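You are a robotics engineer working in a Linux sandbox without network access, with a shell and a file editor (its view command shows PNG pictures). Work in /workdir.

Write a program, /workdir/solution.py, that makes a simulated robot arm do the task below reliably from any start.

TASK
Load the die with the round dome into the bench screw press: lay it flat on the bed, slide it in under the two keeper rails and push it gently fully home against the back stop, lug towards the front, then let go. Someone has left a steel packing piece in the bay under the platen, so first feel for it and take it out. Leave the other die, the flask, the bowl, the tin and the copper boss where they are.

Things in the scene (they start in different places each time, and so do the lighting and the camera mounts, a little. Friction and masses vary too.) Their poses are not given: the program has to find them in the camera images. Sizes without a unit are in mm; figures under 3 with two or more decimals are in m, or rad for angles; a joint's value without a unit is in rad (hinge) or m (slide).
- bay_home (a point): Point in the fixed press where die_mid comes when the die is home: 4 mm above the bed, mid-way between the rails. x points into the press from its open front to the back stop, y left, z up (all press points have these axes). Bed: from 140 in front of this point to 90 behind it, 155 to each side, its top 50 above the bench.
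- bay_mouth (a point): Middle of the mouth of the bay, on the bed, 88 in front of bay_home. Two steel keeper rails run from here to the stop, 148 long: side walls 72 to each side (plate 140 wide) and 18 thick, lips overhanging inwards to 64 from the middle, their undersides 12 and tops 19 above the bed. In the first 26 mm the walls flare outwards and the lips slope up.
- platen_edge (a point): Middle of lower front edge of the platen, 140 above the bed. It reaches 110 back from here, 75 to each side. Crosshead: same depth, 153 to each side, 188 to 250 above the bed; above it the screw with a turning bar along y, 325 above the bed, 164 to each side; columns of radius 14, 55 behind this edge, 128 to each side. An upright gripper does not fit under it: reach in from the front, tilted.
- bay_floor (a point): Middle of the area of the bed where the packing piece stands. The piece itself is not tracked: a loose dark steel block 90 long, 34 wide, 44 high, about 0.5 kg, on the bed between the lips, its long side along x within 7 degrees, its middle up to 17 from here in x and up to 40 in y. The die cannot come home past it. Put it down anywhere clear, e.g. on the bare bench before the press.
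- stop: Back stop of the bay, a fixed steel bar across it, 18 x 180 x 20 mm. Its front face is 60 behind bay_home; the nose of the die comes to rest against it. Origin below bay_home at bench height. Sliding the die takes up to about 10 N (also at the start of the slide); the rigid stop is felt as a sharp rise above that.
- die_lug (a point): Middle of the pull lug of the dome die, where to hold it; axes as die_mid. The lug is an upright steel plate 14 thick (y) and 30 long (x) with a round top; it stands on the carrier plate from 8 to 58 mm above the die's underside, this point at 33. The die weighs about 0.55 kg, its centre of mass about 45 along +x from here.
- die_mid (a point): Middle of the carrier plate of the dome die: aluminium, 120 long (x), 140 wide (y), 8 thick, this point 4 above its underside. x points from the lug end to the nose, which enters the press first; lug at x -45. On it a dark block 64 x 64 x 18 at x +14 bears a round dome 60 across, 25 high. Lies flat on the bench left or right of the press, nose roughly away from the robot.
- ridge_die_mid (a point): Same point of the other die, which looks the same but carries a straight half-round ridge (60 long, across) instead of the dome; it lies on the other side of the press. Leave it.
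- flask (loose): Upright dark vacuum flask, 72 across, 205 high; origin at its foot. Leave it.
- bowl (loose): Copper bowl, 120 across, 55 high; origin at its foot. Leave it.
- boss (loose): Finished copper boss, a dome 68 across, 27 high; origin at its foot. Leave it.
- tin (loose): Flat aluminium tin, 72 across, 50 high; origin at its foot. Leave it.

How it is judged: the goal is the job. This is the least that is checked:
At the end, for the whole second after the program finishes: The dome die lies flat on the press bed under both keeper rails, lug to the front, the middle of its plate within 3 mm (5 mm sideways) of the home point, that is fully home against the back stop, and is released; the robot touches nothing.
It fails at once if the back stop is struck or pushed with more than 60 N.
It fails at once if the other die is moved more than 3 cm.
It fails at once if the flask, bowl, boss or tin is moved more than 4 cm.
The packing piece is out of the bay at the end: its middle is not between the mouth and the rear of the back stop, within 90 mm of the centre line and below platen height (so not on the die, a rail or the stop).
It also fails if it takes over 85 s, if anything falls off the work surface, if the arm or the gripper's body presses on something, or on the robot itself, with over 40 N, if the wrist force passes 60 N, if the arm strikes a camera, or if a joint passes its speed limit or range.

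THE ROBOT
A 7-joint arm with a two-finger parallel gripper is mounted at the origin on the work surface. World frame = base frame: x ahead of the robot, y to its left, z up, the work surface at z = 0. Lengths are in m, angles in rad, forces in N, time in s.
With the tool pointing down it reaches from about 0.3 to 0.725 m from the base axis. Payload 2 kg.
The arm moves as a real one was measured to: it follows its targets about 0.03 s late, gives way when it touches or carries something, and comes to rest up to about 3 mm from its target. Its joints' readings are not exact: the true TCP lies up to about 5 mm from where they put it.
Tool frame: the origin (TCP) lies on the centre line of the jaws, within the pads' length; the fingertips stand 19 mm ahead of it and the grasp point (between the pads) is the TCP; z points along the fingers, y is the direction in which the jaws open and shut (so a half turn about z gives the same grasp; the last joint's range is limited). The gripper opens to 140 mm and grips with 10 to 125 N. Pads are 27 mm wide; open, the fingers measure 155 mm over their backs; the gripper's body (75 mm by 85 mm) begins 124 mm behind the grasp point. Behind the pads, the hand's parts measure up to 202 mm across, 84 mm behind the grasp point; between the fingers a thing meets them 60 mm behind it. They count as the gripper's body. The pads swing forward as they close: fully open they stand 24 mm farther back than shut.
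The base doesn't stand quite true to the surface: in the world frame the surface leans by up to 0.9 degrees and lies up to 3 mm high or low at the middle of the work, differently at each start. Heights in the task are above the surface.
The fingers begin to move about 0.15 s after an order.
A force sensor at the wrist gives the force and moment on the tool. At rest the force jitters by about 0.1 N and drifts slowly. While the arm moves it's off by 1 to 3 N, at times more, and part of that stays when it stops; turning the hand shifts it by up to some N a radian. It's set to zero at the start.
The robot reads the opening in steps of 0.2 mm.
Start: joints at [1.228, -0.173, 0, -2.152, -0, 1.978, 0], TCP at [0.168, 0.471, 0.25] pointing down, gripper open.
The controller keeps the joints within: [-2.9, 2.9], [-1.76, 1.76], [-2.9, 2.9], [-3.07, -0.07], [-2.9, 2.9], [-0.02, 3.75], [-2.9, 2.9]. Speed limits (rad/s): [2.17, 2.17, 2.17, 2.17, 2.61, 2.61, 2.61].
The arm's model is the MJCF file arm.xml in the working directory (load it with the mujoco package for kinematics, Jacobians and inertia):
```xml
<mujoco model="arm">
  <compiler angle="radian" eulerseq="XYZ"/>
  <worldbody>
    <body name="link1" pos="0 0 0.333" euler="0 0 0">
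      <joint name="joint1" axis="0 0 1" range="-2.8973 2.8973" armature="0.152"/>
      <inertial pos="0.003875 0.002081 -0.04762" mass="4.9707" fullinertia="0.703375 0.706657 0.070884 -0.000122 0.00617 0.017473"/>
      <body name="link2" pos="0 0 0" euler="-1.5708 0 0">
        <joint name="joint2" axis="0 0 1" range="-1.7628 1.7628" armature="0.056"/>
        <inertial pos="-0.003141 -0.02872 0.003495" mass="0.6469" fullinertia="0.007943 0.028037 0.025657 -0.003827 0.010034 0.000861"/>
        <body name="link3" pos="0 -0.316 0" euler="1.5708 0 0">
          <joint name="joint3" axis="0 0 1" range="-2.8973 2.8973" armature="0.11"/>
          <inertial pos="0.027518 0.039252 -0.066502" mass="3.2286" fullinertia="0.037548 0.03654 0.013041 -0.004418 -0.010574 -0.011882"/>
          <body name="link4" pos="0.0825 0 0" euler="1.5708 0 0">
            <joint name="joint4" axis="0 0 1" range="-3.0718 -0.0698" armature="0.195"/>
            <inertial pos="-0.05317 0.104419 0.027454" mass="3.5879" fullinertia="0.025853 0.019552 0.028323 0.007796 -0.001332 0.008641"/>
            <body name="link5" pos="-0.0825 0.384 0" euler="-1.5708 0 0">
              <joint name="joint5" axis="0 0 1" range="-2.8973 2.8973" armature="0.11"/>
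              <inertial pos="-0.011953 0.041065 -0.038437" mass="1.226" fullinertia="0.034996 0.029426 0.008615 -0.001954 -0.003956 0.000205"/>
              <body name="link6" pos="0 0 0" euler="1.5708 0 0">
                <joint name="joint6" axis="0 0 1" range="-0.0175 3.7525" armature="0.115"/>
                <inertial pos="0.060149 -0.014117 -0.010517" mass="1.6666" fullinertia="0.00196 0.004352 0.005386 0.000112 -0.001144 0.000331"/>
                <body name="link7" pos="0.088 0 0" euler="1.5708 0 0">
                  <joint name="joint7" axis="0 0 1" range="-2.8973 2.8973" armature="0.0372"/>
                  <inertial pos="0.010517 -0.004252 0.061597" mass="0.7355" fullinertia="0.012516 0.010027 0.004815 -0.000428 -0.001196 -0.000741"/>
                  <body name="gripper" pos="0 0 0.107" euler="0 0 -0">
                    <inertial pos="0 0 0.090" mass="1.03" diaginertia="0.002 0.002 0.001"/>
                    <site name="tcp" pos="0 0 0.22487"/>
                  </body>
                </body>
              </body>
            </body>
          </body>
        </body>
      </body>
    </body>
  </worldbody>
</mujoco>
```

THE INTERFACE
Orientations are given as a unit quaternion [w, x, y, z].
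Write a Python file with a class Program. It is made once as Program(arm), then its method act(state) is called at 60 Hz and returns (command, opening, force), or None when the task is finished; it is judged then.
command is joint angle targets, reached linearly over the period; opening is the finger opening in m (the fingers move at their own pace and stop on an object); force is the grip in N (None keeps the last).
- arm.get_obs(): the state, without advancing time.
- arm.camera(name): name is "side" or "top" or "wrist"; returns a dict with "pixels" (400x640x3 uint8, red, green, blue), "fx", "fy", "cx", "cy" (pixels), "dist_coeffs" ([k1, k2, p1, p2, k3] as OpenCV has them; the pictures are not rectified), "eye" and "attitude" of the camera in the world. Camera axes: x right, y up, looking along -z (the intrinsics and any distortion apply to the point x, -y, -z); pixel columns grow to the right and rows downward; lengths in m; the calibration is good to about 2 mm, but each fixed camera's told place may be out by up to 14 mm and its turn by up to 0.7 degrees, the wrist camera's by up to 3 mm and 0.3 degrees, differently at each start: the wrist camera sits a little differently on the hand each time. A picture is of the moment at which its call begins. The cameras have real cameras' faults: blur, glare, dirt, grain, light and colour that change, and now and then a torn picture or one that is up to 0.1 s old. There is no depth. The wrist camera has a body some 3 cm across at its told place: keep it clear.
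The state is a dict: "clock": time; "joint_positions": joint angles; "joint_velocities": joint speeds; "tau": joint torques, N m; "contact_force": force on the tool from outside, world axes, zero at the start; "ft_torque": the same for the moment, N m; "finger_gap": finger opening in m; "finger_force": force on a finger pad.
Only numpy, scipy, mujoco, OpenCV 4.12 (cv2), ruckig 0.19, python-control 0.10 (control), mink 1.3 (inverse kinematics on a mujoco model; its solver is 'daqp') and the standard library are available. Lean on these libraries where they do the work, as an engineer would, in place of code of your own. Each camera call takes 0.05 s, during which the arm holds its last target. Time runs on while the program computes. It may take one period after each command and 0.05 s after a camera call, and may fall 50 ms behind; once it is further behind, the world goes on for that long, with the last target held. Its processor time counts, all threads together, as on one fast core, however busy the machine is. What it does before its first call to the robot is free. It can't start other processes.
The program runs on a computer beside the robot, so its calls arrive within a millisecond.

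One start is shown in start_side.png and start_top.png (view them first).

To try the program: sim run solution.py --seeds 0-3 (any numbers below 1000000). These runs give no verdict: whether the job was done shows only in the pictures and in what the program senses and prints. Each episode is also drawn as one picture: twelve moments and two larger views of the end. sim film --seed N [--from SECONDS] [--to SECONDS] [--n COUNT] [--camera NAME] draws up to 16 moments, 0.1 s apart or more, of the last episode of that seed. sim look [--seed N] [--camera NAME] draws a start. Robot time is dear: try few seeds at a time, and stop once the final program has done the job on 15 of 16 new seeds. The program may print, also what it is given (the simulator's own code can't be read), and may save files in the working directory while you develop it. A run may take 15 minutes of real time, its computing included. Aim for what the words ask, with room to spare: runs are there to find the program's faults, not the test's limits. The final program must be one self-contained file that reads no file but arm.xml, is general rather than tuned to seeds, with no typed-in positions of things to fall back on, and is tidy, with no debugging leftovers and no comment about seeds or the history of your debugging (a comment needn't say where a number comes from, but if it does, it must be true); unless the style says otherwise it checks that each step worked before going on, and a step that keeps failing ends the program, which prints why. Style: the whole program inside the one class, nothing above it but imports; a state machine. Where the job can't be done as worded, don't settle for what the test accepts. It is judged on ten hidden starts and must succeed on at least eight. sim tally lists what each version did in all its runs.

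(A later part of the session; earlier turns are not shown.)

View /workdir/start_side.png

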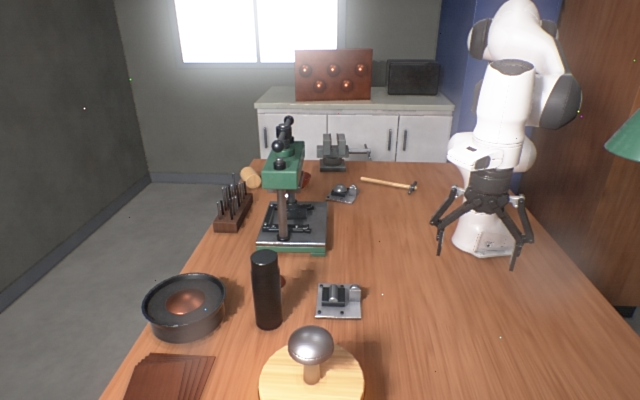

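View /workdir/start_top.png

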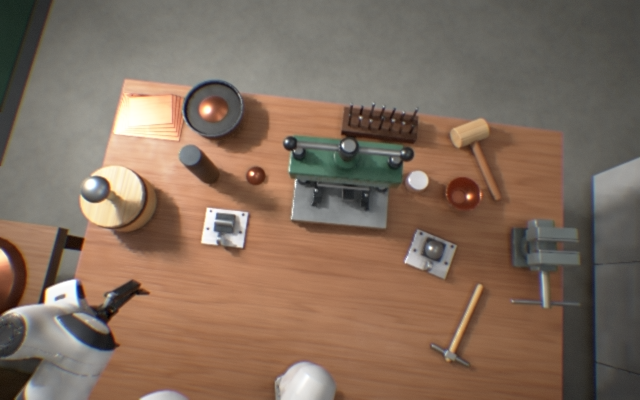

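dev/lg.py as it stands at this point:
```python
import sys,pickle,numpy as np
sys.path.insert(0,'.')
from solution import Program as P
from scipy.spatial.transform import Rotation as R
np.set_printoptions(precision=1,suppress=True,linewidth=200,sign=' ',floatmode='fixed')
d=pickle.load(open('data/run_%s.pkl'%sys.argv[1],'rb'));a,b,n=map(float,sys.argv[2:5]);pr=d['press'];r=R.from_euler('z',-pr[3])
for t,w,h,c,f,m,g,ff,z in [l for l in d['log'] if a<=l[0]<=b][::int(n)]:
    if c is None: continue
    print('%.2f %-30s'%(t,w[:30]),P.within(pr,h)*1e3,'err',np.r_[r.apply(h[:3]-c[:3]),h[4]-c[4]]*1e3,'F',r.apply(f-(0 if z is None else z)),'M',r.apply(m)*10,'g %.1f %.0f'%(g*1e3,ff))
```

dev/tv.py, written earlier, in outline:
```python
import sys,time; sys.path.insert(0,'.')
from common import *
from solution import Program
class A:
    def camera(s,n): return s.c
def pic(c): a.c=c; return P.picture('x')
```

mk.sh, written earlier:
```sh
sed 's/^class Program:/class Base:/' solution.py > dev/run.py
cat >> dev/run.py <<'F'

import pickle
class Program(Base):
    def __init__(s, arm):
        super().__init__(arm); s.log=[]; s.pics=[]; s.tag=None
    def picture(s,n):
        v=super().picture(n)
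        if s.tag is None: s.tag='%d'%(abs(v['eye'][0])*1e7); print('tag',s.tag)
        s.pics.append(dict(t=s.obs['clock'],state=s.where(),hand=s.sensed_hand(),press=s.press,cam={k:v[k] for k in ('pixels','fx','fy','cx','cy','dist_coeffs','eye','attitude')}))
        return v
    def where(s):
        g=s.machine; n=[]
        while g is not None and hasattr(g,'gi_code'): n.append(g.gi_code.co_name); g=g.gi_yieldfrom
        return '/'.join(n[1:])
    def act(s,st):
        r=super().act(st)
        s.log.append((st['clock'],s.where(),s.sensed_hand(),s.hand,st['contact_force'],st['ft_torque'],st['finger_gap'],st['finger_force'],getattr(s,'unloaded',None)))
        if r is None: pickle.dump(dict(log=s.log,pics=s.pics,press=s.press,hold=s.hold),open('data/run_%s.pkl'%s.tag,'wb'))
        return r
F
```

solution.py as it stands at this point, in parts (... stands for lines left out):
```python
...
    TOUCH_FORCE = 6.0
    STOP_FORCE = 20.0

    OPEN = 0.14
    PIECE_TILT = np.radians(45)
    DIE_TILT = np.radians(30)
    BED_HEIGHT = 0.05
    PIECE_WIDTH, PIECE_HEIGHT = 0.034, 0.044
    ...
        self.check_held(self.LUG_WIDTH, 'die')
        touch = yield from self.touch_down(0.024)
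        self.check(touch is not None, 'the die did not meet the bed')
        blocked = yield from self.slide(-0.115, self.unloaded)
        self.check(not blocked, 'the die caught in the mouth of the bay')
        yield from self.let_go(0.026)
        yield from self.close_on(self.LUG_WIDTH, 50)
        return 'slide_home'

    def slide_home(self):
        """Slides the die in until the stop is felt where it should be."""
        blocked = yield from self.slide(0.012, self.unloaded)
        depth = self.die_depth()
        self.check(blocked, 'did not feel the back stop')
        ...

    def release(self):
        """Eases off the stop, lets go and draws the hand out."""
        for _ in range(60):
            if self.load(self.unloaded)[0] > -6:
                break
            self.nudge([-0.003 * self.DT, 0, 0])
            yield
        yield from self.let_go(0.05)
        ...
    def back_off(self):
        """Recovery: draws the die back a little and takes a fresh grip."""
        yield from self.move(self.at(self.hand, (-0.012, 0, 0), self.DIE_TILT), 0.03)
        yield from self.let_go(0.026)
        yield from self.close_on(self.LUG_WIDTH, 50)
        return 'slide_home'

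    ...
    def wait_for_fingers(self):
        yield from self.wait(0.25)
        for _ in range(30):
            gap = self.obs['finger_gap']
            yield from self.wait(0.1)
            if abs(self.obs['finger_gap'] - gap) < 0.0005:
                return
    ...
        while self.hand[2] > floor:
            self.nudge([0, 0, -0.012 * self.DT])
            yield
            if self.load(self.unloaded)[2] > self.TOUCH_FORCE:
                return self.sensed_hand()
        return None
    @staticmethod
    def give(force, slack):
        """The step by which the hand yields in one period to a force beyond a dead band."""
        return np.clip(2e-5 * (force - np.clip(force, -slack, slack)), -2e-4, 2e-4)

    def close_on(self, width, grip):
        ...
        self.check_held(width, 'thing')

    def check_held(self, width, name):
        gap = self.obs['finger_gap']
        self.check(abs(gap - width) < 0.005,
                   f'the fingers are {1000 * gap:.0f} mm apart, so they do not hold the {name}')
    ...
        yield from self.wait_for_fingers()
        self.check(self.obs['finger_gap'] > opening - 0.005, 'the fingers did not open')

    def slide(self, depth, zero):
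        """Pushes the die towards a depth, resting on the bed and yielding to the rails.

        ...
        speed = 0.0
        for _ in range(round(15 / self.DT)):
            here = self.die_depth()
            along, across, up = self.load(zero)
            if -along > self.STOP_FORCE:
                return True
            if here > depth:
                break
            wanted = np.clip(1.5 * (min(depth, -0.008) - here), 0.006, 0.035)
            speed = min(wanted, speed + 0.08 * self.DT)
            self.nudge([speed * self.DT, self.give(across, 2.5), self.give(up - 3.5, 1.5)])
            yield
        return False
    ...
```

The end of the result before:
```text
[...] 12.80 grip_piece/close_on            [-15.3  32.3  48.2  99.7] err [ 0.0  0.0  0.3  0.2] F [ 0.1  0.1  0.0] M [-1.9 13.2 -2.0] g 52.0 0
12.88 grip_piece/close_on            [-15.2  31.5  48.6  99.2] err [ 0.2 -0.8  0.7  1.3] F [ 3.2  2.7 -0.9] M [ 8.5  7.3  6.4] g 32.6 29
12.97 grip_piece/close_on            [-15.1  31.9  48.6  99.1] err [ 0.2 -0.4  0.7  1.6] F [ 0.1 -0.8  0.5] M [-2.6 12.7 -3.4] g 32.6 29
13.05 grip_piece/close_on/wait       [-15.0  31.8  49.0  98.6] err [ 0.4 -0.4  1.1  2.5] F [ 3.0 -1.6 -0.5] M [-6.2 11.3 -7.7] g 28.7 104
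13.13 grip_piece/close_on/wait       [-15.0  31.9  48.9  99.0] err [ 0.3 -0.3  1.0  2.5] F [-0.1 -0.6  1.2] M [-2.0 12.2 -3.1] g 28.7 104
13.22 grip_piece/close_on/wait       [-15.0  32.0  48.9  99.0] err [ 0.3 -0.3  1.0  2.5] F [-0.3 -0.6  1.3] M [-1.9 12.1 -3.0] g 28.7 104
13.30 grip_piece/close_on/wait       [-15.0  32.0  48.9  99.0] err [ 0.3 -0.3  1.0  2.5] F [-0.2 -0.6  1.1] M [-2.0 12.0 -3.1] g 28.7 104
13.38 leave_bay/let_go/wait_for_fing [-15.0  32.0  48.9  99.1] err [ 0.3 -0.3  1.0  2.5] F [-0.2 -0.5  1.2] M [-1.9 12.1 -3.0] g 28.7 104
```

```bash
cd /workdir; python - <<'E'
s=open('solution.py').read()
s=s.replace("""        gap = self.obs['finger_gap']
        self.check(abs(gap - width) < 0.005,""","""        gap = self.obs['finger_gap'] + self.FINGER_GIVE * self.obs['finger_force']
        self.check(abs(gap - width) < 0.005,""")
s=s.replace("""    OPEN = 0.14
""","""    OPEN = 0.14
    FINGER_GIVE = 5e-5  # m/N by which the gap reads low under load
""")
s=s.replace("np.clip(2e-5 * (force - np.clip(force, -slack, slack)), -2e-4, 2e-4)","np.clip(4e-5 * (force - np.clip(force, -slack, slack)), -3e-4, 3e-4)")
s=s.replace("""        for _ in range(60):
            if self.load(self.unloaded)[0] > -6:
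                break
            self.nudge([-0.003 * self.DT, 0, 0])""","""        for _ in range(120):
            if self.load(self.unloaded)[0] > -6:
                break
            self.nudge([-0.012 * self.DT, 0, 0])""")
s=s.replace("""        yield from self.let_go(0.026)
        yield from self.close_on(self.LUG_WIDTH, 50)
        return 'slide_home'

    def slide_home""","""        yield from self.regrip()
        return 'slide_home'

    def slide_home""")
s=s.replace("""        yield from self.let_go(0.026)
        yield from self.close_on(self.LUG_WIDTH, 50)
""","""        yield from self.regrip()
""")
s=s.replace("""    def slide(self""","""    def regrip(self):
        \"\"\"Lets the die settle flat on the bed and takes it again, free of strain.\"\"\"
        held = self.sensed_hand()[:3]
        yield from self.let_go(0.026)
        yield from self.move(np.r_[held, self.hand[3:]], 0.05)
        yield from self.close_on(self.LUG_WIDTH, 60)

    def slide(self""")
s=s.replace("""            wanted = np.clip(1.5 * (min(depth, -0.008) - here), 0.006, 0.035)
""","""            wanted = np.clip(2 * (min(depth, -0.006) - here), 0.01, 0.04)
""")
s=s.replace("""self.give(up - 3.5, 1.5)])""","""self.give(up - press, 1.5)])""").replace("def slide(self, depth, zero):","def slide(self, depth, press):").replace("self.load(zero)\n            if -along","self.load(self.unloaded)\n            if -along")
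s=s.replace("self.slide(-0.115, self.unloaded)","self.slide(-0.115, 4.5)").replace("self.slide(0.012, self.unloaded)","self.slide(0.012, 1.5)")
open('solution.py','w').write(s)
E
sh dev/mk.sh; sim run dev/run.py --seeds 0
```

```text
seed 0: ran (53.95 s, 1.02 s of it while the program computed)
  peaks (forces smoothed over 0.04 s; joint_speed as a share of its limit): {'wrist_N': 21.03, 'joint_speed': 0.71}
  printed:
    tag 3169992
      5.5 s  press at [ 0.6653 -0.0205  0.0542 -0.1553], 66% of its edges match
     10.7 s  felt the piece at [ 0.0075  0.0345 -0.0007  0.1   ]
     23.6 s  piece put down on the bench
     26.0 s  die at [ 0.478   0.3654  0.0078 -0.1985], 97% of its edges match, roundness 0.04
     30.4 s  die at [ 0.494  -0.371   0.0021 -0.3021], 100% of its edges match, roundness 0.50
     35.6 s  holding the die at [-0.0481 -0.0013  0.0382 -0.0012], 65% of its edges match
     49.4 s  felt the stop -0.1 mm from where it was seen
seed 0 drawn, picture: /workdir/pics/film_16_0.png
1 run
```

View /workdir/pics/film_16_0.png

```bash
cd /workdir; python dev/lg.py 3169992 37.5 52 8; python dev/lg.py 3169992 13.5 23.5 20
cat > dev/pp.py <<'E'
import sys; sys.path[:0]=['.','dev']
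from tv import *
ims=[]
for tag in sys.argv[1:]:
    d=pickle.load(open('data/run_%s.pkl'%tag,'rb'))
    for p in d['pics']:
        if p['state'].startswith(('grip_die','verify')):
            v=pic(p['cam']);im=cv2.resize(v['pixels'],None,fx=2,fy=2,interpolation=cv2.INTER_CUBIC)
            pose=d['press'] if p['state'].startswith('verify') else P.at(p['hand'],-d['hold'][:3])[:4]
            draw(v,im,pose,P.PLATE_EDGES,(0,255,0));ims.append(im[100:,200:1100])
save('pics/a.png',np.vstack([np.hstack(ims[i:i+2]) for i in range(0,len(ims),2)]))
E
python dev/pp.py 3169992
```

View /workdir/pics/a.png

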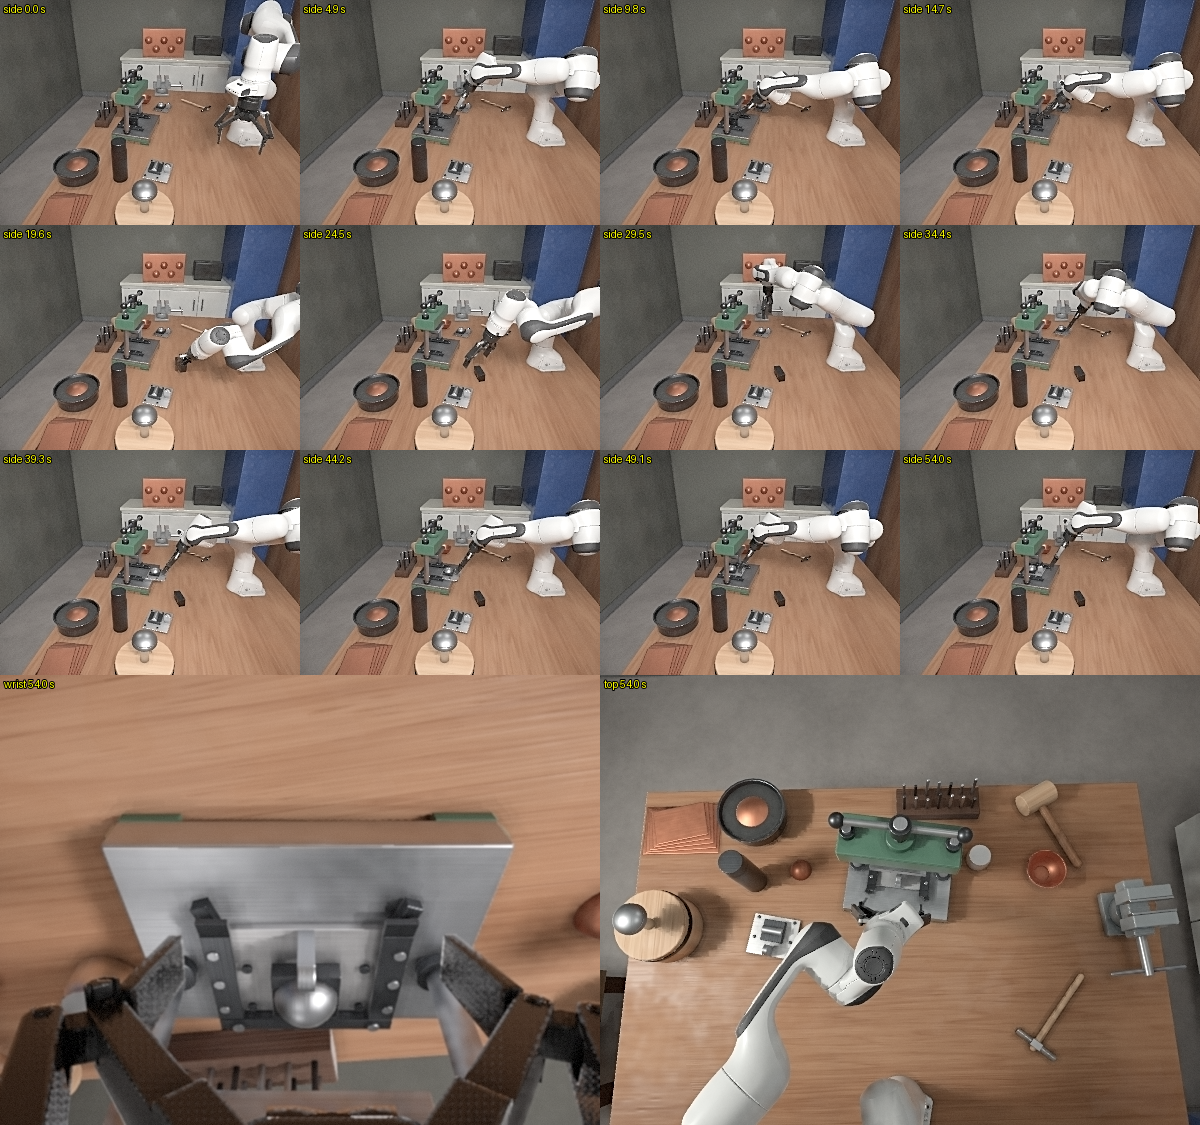

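```text
37.50 lay_die/move                   [-205.4   -2.9   81.5   -6.4] err [-1.8  2.5 -1.6 -5.0] F [-0.3  2.7 -6.2] M [  2.2  21.5   0.7] g 10.0 123
37.63 lay_die/move                   [-206.5    2.8   81.7   -6.2] err [-2.5  4.1 -1.6 -5.2] F [-0.2  1.7 -5.9] M [ 0.0 20.9 -0.8] g 10.0 123
37.77 lay_die/move                   [-206.0   -0.0   81.6  -11.2] err [-2.0  1.3 -1.2 -5.8] F [-0.2  0.0 -5.8] M [-2.6 20.4 -2.5] g 10.0 123
37.90 lay_die/move                   [-206.4    0.3   79.2   -9.4] err [-2.3  1.6  3.0 -8.8] F [-0.5  0.2 -3.6] M [-2.2 19.4 -2.3] g 10.0 123
38.03 lay_die/move                   [-206.9    2.4   67.6   -8.6] err [ -2.8   3.7   4.1 -10.3] F [-0.7  1.8 -5.1] M [-0.4 19.8 -1.0] g 10.0 123
38.17 lay_die/move                   [-207.4    0.5   53.2   -9.6] err [ -3.4   1.8   0.4 -12.5] F [-0.5  0.9 -6.4] M [-1.7 21.9 -1.9] g 10.0 123
38.30 lay_die/move                   [-206.6   -0.3   47.2   -9.7] err [ -2.5   1.0  -3.0 -11.4] F [ 0.2  0.9 -7.2] M [-1.8 21.6 -2.1] g 10.0 123
38.43 lay_die/touch_down/settle/wait [-205.3    0.6   48.2   -8.2] err [-1.2  1.9 -2.0 -8.4] F [ 0.4  1.0 -5.4] M [-1.0 19.4 -1.5] g 10.0 123
38.57 lay_die/touch_down/settle      [-204.7   -0.1   48.9   -6.0] err [-0.6  1.2 -1.3 -5.9] F [-0.2  1.3 -5.7] M [-1.0 20.8 -1.6] g 10.0 123
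38.70 lay_die/touch_down/settle      [-203.8   -1.2   50.0   -3.3] err [ 0.3  0.1 -0.2 -1.6] F [ 0.1  1.0 -5.9] M [-1.3 20.4 -1.9] g 10.0 123
38.83 lay_die/touch_down/settle/wait [-204.0   -0.9   50.3   -1.5] err [ 0.1  0.4  0.0 -0.3] F [-0.2  1.2 -5.8] M [-0.9 20.8 -1.6] g 10.0 123
38.97 lay_die/touch_down             [-204.2   -0.9   50.2   -1.9] err [-0.1  0.4  1.0 -0.0] F [ 0.2  0.0  0.2] M [-1.5 20.3 -1.9] g 10.0 123
39.10 lay_die/touch_down             [-204.6   -0.2   48.8   -1.8] err [-0.6  1.0  1.2 -0.3] F [-0.1  0.3  0.2] M [-1.0 20.5 -1.7] g 10.0 123
39.23 lay_die/touch_down             [-205.3    0.3   46.7   -1.7] err [-1.2  1.6  0.7 -1.3] F [-0.2  0.5 -0.2] M [-0.7 20.9 -1.4] g 10.0 123
39.37 lay_die/touch_down             [-205.2   -0.3   45.3   -2.0] err [-1.2  1.0  0.9 -0.9] F [-0.0 -0.0  0.2] M [-1.2 20.5 -1.9] g 10.0 123
39.50 lay_die/touch_down             [-205.4   -0.5   43.5   -2.0] err [-1.3  0.8  0.7 -1.3] F [-0.2 -0.0  0.1] M [-1.1 20.7 -1.8] g 10.0 123
39.63 lay_die/touch_down             [-205.6   -0.4   41.9   -1.9] err [-1.5  0.8  0.7 -1.2] F [ 0.2  0.2  0.3] M [-1.1 20.7 -1.7] g 10.0 123
39.77 lay_die/touch_down             [-205.7   -0.5   40.3   -1.9] err [-1.6  0.7  0.7 -1.2] F [-0.1 -0.1  0.2] M [-1.2 20.7 -1.8] g 10.0 123
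39.90 lay_die/touch_down             [-205.0   -0.5   39.5   -2.4] err [-1.0  0.7  1.5  1.0] F [ 0.1  0.1  1.5] M [-0.4 18.0 -1.7] g 10.0 123
40.03 lay_die/touch_down             [-204.3   -0.5   39.0   -3.3] err [-0.3  0.8  2.6  3.6] F [-0.5  0.2  3.0] M [ 0.5 15.4 -1.6] g 10.0 123
40.17 lay_die/touch_down             [-203.6   -0.4   38.6   -3.5] err [ 0.5  0.8  3.8  6.6] F [-0.8  0.2  5.1] M [ 1.0 12.3 -1.4] g 10.0 123
40.30 lay_die/slide                  [-202.8   -0.5   38.3   -3.6] err [ 1.1  0.8  4.2  9.6] F [-1.2  0.1  6.3] M [ 1.3 10.0 -1.3] g 10.0 123
40.43 lay_die/slide                  [-202.1   -0.5   38.3   -3.5] err [  0.3   0.8   4.2  10.1] F [-1.2 -0.0  6.0] M [ 1.4 11.4 -1.5] g 10.0 123
40.57 lay_die/slide                  [-199.9   -0.7   38.4   -3.3] err [-0.5  0.6  4.3 10.5] F [-1.1  0.0  5.5] M [ 2.1 12.1 -1.3] g 10.0 123
40.70 lay_die/slide                  [-196.0   -0.7   38.4   -3.5] err [-0.9  0.6  4.3 10.6] F [-1.0 -0.4  5.9] M [ 2.0 12.0 -1.3] g 10.0 123
40.83 lay_die/slide                  [-190.7   -0.9   38.5   -3.5] err [-1.0  0.4  4.4 10.5] F [-1.3 -0.0  5.8] M [ 2.1 12.0 -1.4] g 10.0 123
40.97 lay_die/slide                  [-185.0   -1.0   38.6   -3.5] err [-0.7  0.3  4.5 10.4] F [-0.9 -0.3  5.8] M [ 2.1 11.8 -1.3] g 10.0 123
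41.10 lay_die/slide                  [-179.8   -1.0   38.7   -3.4] err [-0.4  0.3  4.5 10.5] F [-1.1 -0.2  6.3] M [ 2.1 11.7 -1.3] g 10.0 123
41.23 lay_die/slide                  [-175.3   -1.1   38.7   -3.4] err [  0.3   0.2   4.6  10.4] F [-0.7 -0.2  6.2] M [ 2.4 11.7 -1.3] g 10.0 123
41.37 lay_die/slide                  [-172.3   -1.1   38.8   -3.3] err [  0.6   0.2   4.6  10.3] F [-0.9 -0.1  6.0] M [ 2.4 11.9 -1.3] g 10.0 123
41.50 lay_die/slide                  [-170.1   -1.1   38.8   -3.2] err [  0.6   0.2   4.5  10.3] F [-1.2  0.0  6.1] M [ 2.4 12.1 -1.3] g 10.0 123
41.63 lay_die/slide                  [-168.4   -1.0   38.8   -3.2] err [  0.7   0.3   4.5  10.3] F [-1.1  0.1  6.1] M [ 2.4 12.3 -1.2] g 10.0 123
41.77 lay_die/slide                  [-167.0   -1.0   38.9   -3.1] err [  0.8   0.3   4.5  10.3] F [-1.2  0.1  6.3] M [ 2.4 12.4 -1.3] g 10.0 123
41.90 lay_die/slide                  [-165.8   -1.0   38.9   -3.1] err [  0.7   0.3   4.4  10.3] F [-1.0 -0.3  6.3] M [ 2.4 12.7 -1.3] g 10.0 123
42.03 lay_die/slide                  [-164.5   -1.0   38.9   -3.0] err [  0.6   0.4   4.4  10.3] F [-1.0 -0.2  6.0] M [ 2.3 12.8 -1.3] g 10.0 123
42.17 lay_die/slide                  [-163.1   -1.0   38.9   -3.0] err [  0.7   0.4   4.4  10.2] F [-0.9 -0.2  6.1] M [ 2.3 12.7 -1.2] g 10.0 123
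42.30 lay_die/regrip/let_go/wait_for [-162.2   -1.0   38.9   -3.2] err [  1.6   0.3   4.4  10.2] F [-0.7 -0.1  6.1] M [ 2.6 12.4 -1.1] g 10.0 123
42.43 lay_die/regrip/let_go/wait_for [-162.3   -1.0   38.6   -1.0] err [ 1.4  0.3  4.0  9.6] F [ 0.1 -0.2  5.8] M [-1.2  8.8 -1.8] g 25.8 0
42.57 lay_die/regrip/move            [-162.2   -1.2   38.7   -1.0] err [ 1.5  0.1  4.0  9.9] F [-0.0 -0.2  5.6] M [-1.2  9.0 -1.8] g 26.0 0
42.70 lay_die/regrip/move            [-161.8   -1.0   39.2   -0.9] err [  1.4   0.1   2.0  11.0] F [ 0.1 -0.0  5.2] M [-1.0  9.8 -1.9] g 26.0 0
42.83 lay_die/regrip/move            [-159.8   -1.5   42.8    0.9] err [ 3.1 -0.5  3.9 15.0] F [ 0.5  0.1  6.1] M [-1.1  8.6 -1.9] g 26.0 0
42.97 lay_die/regrip/close_on/settle [-159.7   -1.4   43.3    0.7] err [ 3.2 -0.4  4.4 14.5] F [-0.1  0.0  5.5] M [-1.2  9.5 -1.8] g 26.0 0
43.10 lay_die/regrip/close_on/settle [-161.4   -0.6   41.5    0.1] err [ 1.6  0.3  2.6  7.3] F [ 0.2 -0.2  5.9] M [-1.0  9.0 -1.7] g 26.0 0
43.23 lay_die/regrip/close_on/settle [-162.9   -0.7   39.5   -0.5] err [ 0.0  0.2  0.6  2.1] F [-0.0  0.1  5.6] M [-1.0  9.2 -1.8] g 26.0 0
43.37 lay_die/regrip/close_on/settle [-162.8   -1.3   39.5   -1.6] err [ 0.1 -0.3  0.6  2.0] F [ 0.1  0.0  5.5] M [-1.1  9.0 -1.9] g 26.0 0
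43.50 lay_die/regrip/close_on        [-162.8   -1.4   39.4   -1.8] err [ 0.1 -0.4  0.5  1.9] F [ 0.1  0.1  0.0] M [-1.1  8.9 -1.8] g 26.0 0
43.63 lay_die/regrip/close_on        [-162.8   -1.3   39.5   -1.9] err [ 0.1 -0.4  0.6  1.9] F [ 3.0 -1.3  2.8] M [ 6.4 -4.1 -0.6] g 13.0 28
43.77 lay_die/regrip/close_on/wait   [-162.7   -1.2   39.6   -3.9] err [ 0.2 -0.3  0.6  1.9] F [ 0.1 -0.1  1.1] M [ 2.7  6.7 -2.2] g 13.0 28
43.90 lay_die/regrip/close_on/wait   [-162.7   -1.2   39.7   -4.0] err [ 0.3 -0.3  0.7  1.9] F [-0.2 -0.1  1.2] M [ 1.4  7.3 -2.3] g 11.9 63
44.03 lay_die/regrip/close_on/wait   [-162.7   -1.2   39.7   -4.0] err [ 0.3 -0.3  0.7  1.9] F [-0.1 -0.3  1.2] M [ 1.4  7.3 -2.4] g 11.9 63
44.17 slide_home/slide               [-162.7   -1.2   39.7   -4.0] err [-0.4 -0.3  0.7  1.9] F [-0.0 -0.2  1.2] M [ 1.3  7.5 -2.3] g 11.9 63
44.30 slide_home/slide               [-162.2   -1.2   39.7   -4.6] err [-2.0 -0.2  0.8  1.8] F [-1.5 -0.3  0.9] M [ 0.7 10.6 -2.0] g 11.9 63
44.43 slide_home/slide               [-159.6   -0.9   39.7   -5.3] err [-2.8  0.1  0.8  1.7] F [-1.6  0.3  0.8] M [ 1.0 10.6 -1.8] g 11.9 63
44.57 slide_home/slide               [-154.9   -0.9   39.7   -5.3] err [-3.0  0.1  0.8  1.6] F [-1.4  0.0  0.8] M [ 1.2 10.5 -1.7] g 11.9 63
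44.70 slide_home/slide               [-149.4   -1.1   39.7   -5.5] err [-2.8 -0.1  0.8  1.5] F [-1.1 -0.0  0.7] M [ 1.2 10.1 -1.7] g 11.9 63
44.83 slide_home/slide               [-143.9   -1.1   39.7   -5.6] err [-2.6 -0.2  0.8  1.6] F [-1.2 -0.1  0.8] M [ 1.1 10.0 -1.7] g 11.9 63
44.97 slide_home/slide               [-138.6   -1.1   39.7   -5.6] err [-2.7 -0.1  0.8  1.6] F [-0.9 -0.1  0.6] M [ 1.3  9.9 -1.7] g 11.9 63
45.10 slide_home/slide               [-133.3   -1.0   39.7   -5.5] err [-2.8 -0.0  0.8  1.6] F [-1.3 -0.4  1.0] M [ 1.3  9.9 -1.7] g 11.9 63
45.23 slide_home/slide               [-128.0   -1.1   39.8   -5.5] err [-2.7 -0.1  0.9  1.6] F [-1.4 -0.5  1.2] M [ 1.4  9.8 -1.7] g 11.9 63
45.37 slide_home/slide               [-122.6   -1.1   39.8   -5.6] err [-2.7 -0.1  0.9  1.6] F [-1.1 -0.3  0.8] M [ 1.4  9.8 -1.7] g 11.9 63
45.50 slide_home/slide               [-117.3   -1.1   39.8   -5.5] err [-2.7 -0.1  0.9  1.7] F [-1.4 -0.6  1.2] M [ 1.5  9.8 -1.6] g 11.9 63
45.63 slide_home/slide               [-112.0   -1.1   39.8   -5.6] err [-2.7 -0.1  0.9  1.7] F [-1.2  0.1  1.3] M [ 1.6  9.7 -1.6] g 11.9 63
45.77 slide_home/slide               [-106.6   -1.1   39.8   -5.5] err [-2.7 -0.1  0.9  1.7] F [-1.5  0.1  1.4] M [ 1.6  9.6 -1.6] g 11.9 63
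45.90 slide_home/slide               [-101.3   -1.1   39.8   -5.5] err [-2.7 -0.1  0.9  1.7] F [-1.2 -0.3  1.4] M [ 1.7  9.4 -1.6] g 11.9 63
46.03 slide_home/slide               [-95.9  -1.1  39.8  -5.2] err [-2.7 -0.1  0.9  1.7] F [-1.1 -0.2  1.2] M [ 1.7  9.4 -1.6] g 11.9 63
46.17 slide_home/slide               [-90.6  -1.2  39.9  -4.9] err [-2.7 -0.1  0.9  1.8] F [-1.3 -0.1  1.7] M [ 1.8  9.3 -1.7] g 11.9 63
46.30 slide_home/slide               [-85.3  -1.2  39.9  -4.3] err [-2.7 -0.1  1.0  1.9] F [-1.2 -0.3  1.3] M [ 1.9  9.3 -1.7] g 11.9 63
46.43 slide_home/slide               [-79.9  -1.2  39.9  -3.6] err [-2.6 -0.1  1.0  2.0] F [-1.2  0.2  1.2] M [ 1.9  9.3 -1.6] g 11.9 63
46.57 slide_home/slide               [-74.6  -1.2  39.9  -2.7] err [-2.6 -0.2  1.0  2.1] F [-1.2  0.1  2.0] M [ 2.1  9.3 -1.6] g 11.9 63
46.70 slide_home/slide               [-69.3  -1.3  39.9  -2.5] err [-2.1 -0.2  1.0  2.2] F [-1.4  0.2  1.8] M [ 2.2  8.9 -1.5] g 11.9 63
46.83 slide_home/slide               [-65.2  -1.4  39.9  -2.6] err [-1.4 -0.3  1.0  2.1] F [-1.2 -0.1  2.1] M [ 2.2  8.6 -1.5] g 11.9 63
46.97 slide_home/slide               [-62.6  -1.3  39.9  -2.6] err [-1.3 -0.3  1.0  2.1] F [-1.3  0.1  2.0] M [ 2.1  8.7 -1.7] g 11.9 63
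47.10 slide_home/slide               [-60.5  -1.3  39.9  -2.6] err [-1.2 -0.2  1.0  2.1] F [-1.4  0.1  2.3] M [ 2.1  8.7 -1.6] g 11.9 63
47.23 slide_home/slide               [-58.8  -1.3  40.0  -2.5] err [-1.0 -0.2  1.0  2.2] F [-1.4  0.2  2.1] M [ 2.3  8.6 -1.5] g 11.9 63
47.37 slide_home/slide               [-57.5  -1.3  40.0  -2.6] err [-1.0 -0.2  1.0  2.2] F [-1.3 -0.1  2.3] M [ 2.2  8.7 -1.5] g 11.9 63
47.50 slide_home/slide               [-56.3  -1.2  40.0  -2.6] err [-1.1 -0.2  1.0  2.2] F [-1.4 -0.1  2.1] M [ 2.1  8.7 -1.6] g 11.9 63
47.63 slide_home/slide               [-54.9  -1.2  40.0  -2.5] err [-1.1 -0.2  1.1  2.2] F [-1.5 -0.1  2.1] M [ 2.2  8.8 -1.5] g 11.9 63
47.77 slide_home/slide               [-53.6  -1.3  40.0  -2.5] err [-1.1 -0.2  1.1  2.2] F [-1.4 -0.1  2.2] M [ 2.2  8.7 -1.6] g 11.9 63
47.90 slide_home/slide               [-52.3  -1.3  40.0  -2.6] err [-1.1 -0.2  1.1  2.2] F [-1.1  0.0  2.2] M [ 2.3  8.5 -1.6] g 11.9 63
48.03 slide_home/slide               [-50.9  -1.2  40.0  -2.5] err [-1.1 -0.2  1.1  2.2] F [-1.1 -0.0  2.4] M [ 2.2  8.6 -1.6] g 11.9 63
48.17 slide_home/slide               [-49.6  -1.3  40.0  -2.5] err [-1.1 -0.2  1.1  2.2] F [-2.0 -0.3  2.5] M [ 1.9  9.6 -1.6] g 11.9 63
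48.30 slide_home/slide               [-49.3  -1.5  40.0  -1.0] err [-2.1 -0.4  0.6  1.0] F [-5.6 -0.4  5.2] M [ 2.7 14.5 -0.0] g 11.9 63
48.43 slide_home/slide               [-49.2  -1.6  40.0  -0.5] err [-3.3 -0.6 -0.1 -0.5] F [-7.8 -0.6  5.3] M [  2.8  18.9   0.5] g 11.9 63
48.57 slide_home/slide               [-49.1  -1.7  40.1  -0.4] err [-4.6 -0.6 -0.7 -2.8] F [-10.3  -0.3   5.6] M [  3.0  23.8   0.5] g 11.9 63
48.70 slide_home/slide               [-49.0  -1.7  40.4  -0.3] err [-5.8 -0.6 -1.3 -4.8] F [-12.2  -0.2   5.8] M [  3.3  28.8   0.4] g 11.9 63
48.83 slide_home/slide               [-48.8  -1.7  40.7  -0.2] err [-7.0 -0.6 -1.9 -7.2] F [-14.2  -0.0   6.3] M [  3.4  33.9   0.4] g 11.9 64
48.97 slide_home/slide               [-48.6  -1.7  41.1  -0.0] err [-8.1 -0.6 -2.5 -9.7] F [-15.7   0.0   6.2] M [  3.4  39.1   0.6] g 11.9 64
49.10 slide_home/slide               [-48.5  -1.7  41.5   0.2] err [ -9.3  -0.6  -3.2 -12.4] F [-17.3   0.1   6.4] M [  3.3  44.2   0.5] g 11.9 64
49.23 slide_home/slide               [-48.3  -1.8  41.9   0.3] err [-10.5  -0.7  -3.9 -15.0] F [-19.1   0.3   6.5] M [  3.4  49.4   0.5] g 11.9 64
49.37 release                        [-48.1  -1.8  42.4   0.4] err [-10.9  -0.7  -4.4 -17.7] F [-20.1   0.3   6.6] M [  3.4  53.7   0.4] g 11.9 64
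49.50 release                        [-48.1  -1.8  42.5   0.3] err [ -9.3  -0.7  -4.3 -18.2] F [-18.0   0.0   5.2] M [  2.5  50.5   0.1] g 11.9 64
49.63 release                        [-48.2  -1.8  42.4   0.3] err [ -7.7  -0.7  -4.3 -18.3] F [-14.8   0.1   3.8] M [  2.8  43.0   0.3] g 11.9 64
49.77 release                        [-48.2  -1.8  42.4   0.2] err [ -6.2  -0.7  -4.3 -18.1] F [-10.8  -0.2   1.8] M [  2.1  35.3   0.2] g 11.9 63
49.90 release                        [-48.2  -1.7  42.6  -0.9] err [ -4.6  -0.6  -4.2 -16.7] F [-5.5 -0.4 -1.8] M [ 0.3 28.0 -0.1] g 11.9 63
50.03 release/let_go/wait_for_finger [-48.3  -1.7  42.5  -0.9] err [ -4.6  -0.6  -4.2 -15.9] F [-5.1 -0.4 -2.0] M [-0.0 26.9 -0.1] g 11.9 63
50.17 release/let_go/wait_for_finger [-44.9  -2.0  45.7  -2.7] err [-1.2 -0.9 -1.1 -4.1] F [ 0.1  0.2  0.5] M [-1.5  7.5 -2.0] g 34.2 0
50.30 release/let_go/wait_for_finger [-44.0  -1.7  46.5  -1.8] err [-0.4 -0.6 -0.3 -2.1] F [-0.1 -0.1 -0.3] M [-1.1  8.9 -1.8] g 49.9 0
50.43 release/move                   [-44.0  -1.7  46.5  -1.8] err [-0.0 -0.6 -0.6 -2.1] F [-0.3 -0.0 -0.2] M [-1.0  8.9 -1.8] g 49.9 0
50.57 release/move                   [-44.8  -2.3  47.1  -3.2] err [ 5.0 -1.2 -4.2 -1.6] F [ 1.0  0.2 -1.0] M [-1.0  8.6 -1.8] g 49.9 0
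50.70 release/move                   [-53.3  -3.4  55.2  -0.9] err [ 8.5 -2.3 -5.2  0.3] F [ 0.8 -0.2 -0.1] M [-1.6  8.2 -2.1] g 49.9 0
50.83 release/move                   [-68.1  -1.5  66.3   0.0] err [ 6.3 -0.4 -3.5  2.3] F [-0.9  0.5  0.7] M [-0.9  8.9 -1.7] g 49.9 0
50.97 release/move                   [-81.4  -0.9  75.3   0.1] err [ 5.7  0.2 -4.1  2.3] F [-0.3  0.5 -0.4] M [-0.9  9.0 -1.7] g 49.9 0
51.10 release/move                   [-93.0  -2.0  84.8  -0.7] err [ 5.7 -1.0 -3.2  1.9] F [-0.3 -0.5 -0.3] M [-1.5  8.8 -2.0] g 49.9 0
51.23 release/move                   [-102.6   -0.9   91.7   -0.3] err [ 0.9  0.1  0.1  2.4] F [-0.8  0.1  1.0] M [-1.1  9.3 -1.8] g 49.9 0
51.37 release/move                   [-104.8   -0.1   91.8   -0.5] err [-1.0  0.9 -0.0  1.6] F [ 0.2  0.5 -0.3] M [-0.5  9.1 -1.3] g 49.9 0
51.50 release/move                   [-105.5   -2.1   91.3   -0.8] err [ 3.4 -1.2 -1.9  5.7] F [ 0.3  0.2 -0.5] M [-1.2  8.6 -1.8] g 55.9 0
51.63 release/move                   [-113.3   -2.2   93.3   -0.5] err [ 8.0 -1.8 -3.0  7.7] F [ 0.7 -0.0 -0.2] M [-1.3  7.7 -1.9] g 88.9 0
51.77 release/move                   [-127.7   -0.6   98.1    0.3] err [ 4.4 -0.5 -1.2  5.9] F [-0.7 -0.2  0.5] M [-1.2  8.5 -1.7] g 122.4 0
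51.90 release/move                   [-135.7    1.0  100.1    0.8] err [-0.7  1.0  0.1  2.2] F [-1.0  0.2 -0.2] M [-0.9  8.7 -1.5] g 140.0 0
13.50 grip_piece/close_on/wait       [-15.2  31.8  48.9  99.4] err [ 0.2 -0.4  0.7  1.6] F [-0.2 -0.5  0.4] M [-2.4 12.5 -3.3] g 32.6 29
13.83 grip_piece/move                [-15.0  31.9  49.3  99.3] err [ 0.3 -0.3  1.0  2.5] F [-0.7 -0.4  1.1] M [-2.0 12.1 -3.1] g 28.7 104
14.17 grip_piece/move                [-16.1  32.5  51.5 103.0] err [-0.8  0.3 -4.8 -4.4] F [-0.2  0.3 -5.2] M [-3.0 27.0 -1.8] g 28.7 103
14.50 grip_piece/move                [-25.2  30.7  54.9 102.5] err [ 8.1 -1.5 -7.2 -4.0] F [ 1.6  0.1 -5.9] M [-3.8 25.8 -2.7] g 28.7 103
14.83 grip_piece/move                [-66.5  33.1  68.2 103.6] err [ 4.5  0.9 -6.3 -3.4] F [-0.6  0.3 -6.1] M [-2.8 27.4 -1.5] g 28.7 103
15.17 grip_piece/move                [-103.6   33.2   80.5  103.1] err [ 5.1  1.0 -6.5 -4.8] F [-0.6  0.7 -5.8] M [-2.9 27.4 -1.5] g 28.7 103
15.50 grip_piece/move                [-133.9   34.2   90.0  103.4] err [-3.9  2.0 -4.0 -4.7] F [-1.6  0.1 -5.1] M [-3.1 28.6 -1.4] g 28.7 103
15.83 stow_piece/move                [-132.0   32.1   90.4   77.7] err [-0.9 -1.6 -3.5 -5.5] F [ 0.2 -0.4 -5.7] M [-3.4 27.0 -2.3] g 28.7 103
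16.17 stow_piece/move                [-136.8   39.8   90.3  -44.2] err [-1.2 -0.3 -3.7 -5.1] F [-0.0 -1.1 -5.6] M [ 0.3 27.3 -2.0] g 28.7 103
16.50 stow_piece/move                [-141.6   46.8   89.6 -191.8] err [-0.8 -0.5 -4.3 -8.5] F [ 0.4 -1.8 -5.6] M [ 4.0 26.4 -2.3] g 28.7 103
16.83 stow_piece/move                [-147.3   54.1   89.1 -338.8] err [ -1.4  -0.3  -4.9 -11.9] F [ 0.2 -2.6 -5.8] M [ 8.3 26.1 -2.3] g 28.7 103
17.17 stow_piece/move                [-152.5   61.0   88.5 -485.3] err [-1.6 -0.6 -5.4 -9.3] F [-0.2 -3.6 -5.4] M [11.8 24.1 -2.3] g 28.7 103
17.50 stow_piece/move                [-158.2   68.5   89.1 -615.0] err [-3.0  1.0 -4.9 -9.4] F [-0.6 -4.0 -5.9] M [15.4 22.4 -2.0] g 28.7 103
17.83 stow_piece/move                [-158.2   69.3   89.6 -645.8] err [-2.2  0.7 -4.4 -8.0] F [-0.8 -4.5 -5.9] M [15.5 21.5 -2.3] g 28.7 103
18.17 stow_piece/move                [-172.1   78.6   88.7 -687.5] err [ 7.9 -5.4 -5.3 -9.0] F [ 1.1 -6.4 -6.2] M [14.8 18.7 -2.0] g 28.7 103
18.50 stow_piece/move                [-240.5  123.0   87.6 -830.3] err [  5.7  -3.3  -6.3 -13.2] F [-1.8 -5.7 -6.0] M [19.3 18.7 -2.3] g 28.7 103
18.83 stow_piece/move                [-307.6  166.1   88.3 -982.1] err [  3.6  -1.8  -5.7 -16.6] F [-2.7 -4.4 -5.7] M [22.4 16.0 -2.4] g 28.7 103
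19.17 stow_piece/move                [ -335.3   183.8    88.8 -1042.3] err [ -3.2   2.5  -5.2 -16.2] F [-2.3 -6.0 -5.6] M [22.7 14.0 -2.2] g 28.7 103
19.50 stow_piece/move                [ -335.3   182.8    80.4 -1042.0] err [ -3.3   1.5   4.8 -10.9] F [-1.9 -6.3 -3.2] M [19.8 11.4 -1.7] g 28.7 103
19.83 stow_piece/move                [ -334.9   182.1    29.5 -1042.3] err [-2.9  0.8  2.3 -9.9] F [-2.2 -6.8 -5.9] M [22.5 13.0 -1.6] g 28.7 103
20.17 stow_piece/touch_down/settle/w [ -333.7   182.3    10.2 -1045.6] err [ -1.7   1.0  -4.8 -10.1] F [-1.8 -6.5 -5.3] M [22.3 12.9 -1.7] g 28.7 103
20.50 stow_piece/touch_down/settle   [ -332.2   181.5    14.7 -1044.6] err [-0.2  0.2 -0.3 -2.7] F [-1.7 -6.7 -5.3] M [21.8 12.9 -1.8] g 28.7 103
20.83 stow_piece/touch_down          [ -332.9   181.5    14.4 -1042.5] err [-0.9  0.2  1.6 -2.0] F [-0.1 -0.2  0.6] M [22.6 13.1 -1.7] g 28.7 103
21.17 stow_piece/touch_down          [ -333.4   180.9    10.8 -1042.0] err [-1.3 -0.5  2.0  0.5] F [-0.0 -0.0  0.4] M [22.8 13.1 -1.8] g 28.7 103
21.50 stow_piece/touch_down          [ -333.4   180.7     7.0 -1041.6] err [-1.3 -0.6  2.2  1.7] F [-0.3  0.1  0.1] M [22.9 13.4 -1.8] g 28.7 103
21.83 stow_piece/touch_down          [ -333.2   180.5     3.0 -1041.7] err [-1.2 -0.8  2.2  1.8] F [-0.0  0.2  0.4] M [22.9 13.4 -1.7] g 28.7 103
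22.17 stow_piece/touch_down          [ -333.0   180.5     0.5 -1042.1] err [-1.0 -0.8  3.7  2.2] F [-1.0 -0.1  4.6] M [14.8 10.5 -3.2] g 28.7 104
22.50 stow_piece/let_go/wait_for_fin [ -332.2   180.3     0.1 -1042.6] err [-0.1 -1.1  3.9  4.9] F [-0.2 -0.1  6.1] M [10.2  5.9 -1.7] g 55.2 0
22.83 stow_piece/move                [ -331.7   180.6     0.4 -1043.3] err [ 0.3 -0.8  0.6  5.1] F [-0.5  0.1  5.0] M [11.0  7.1 -2.3] g 70.0 0
23.17 stow_piece/move                [ -329.8   181.6    51.6 -1048.7] err [ 2.3  0.3 -7.8  4.5] F [-1.0  0.4  5.5] M [10.8  6.4 -1.7] g 70.0 0
23.50 stow_piece/move                [ -331.7   181.0   109.2 -1049.2] err [ 0.4 -0.3  3.8  2.9] F [-0.4  0.3  6.9] M [ 9.3  5.7 -1.9] g 70.0 0
Traceback (most recent call last):
  File "/workdir/dev/pp.py", line 11, in <module>
    save('pics/a.png',np.vstack([np.hstack(ims[i:i+2]) for i in range(0,len(ims),2)]))
                      ~~~~~~~~~^^^^^^^^^^^^^^^^^^^^^^^^^^^^^^^^^^^^^^^^^^^^^^^^^^^^^^
ValueError: need at least one array to concatenate
```

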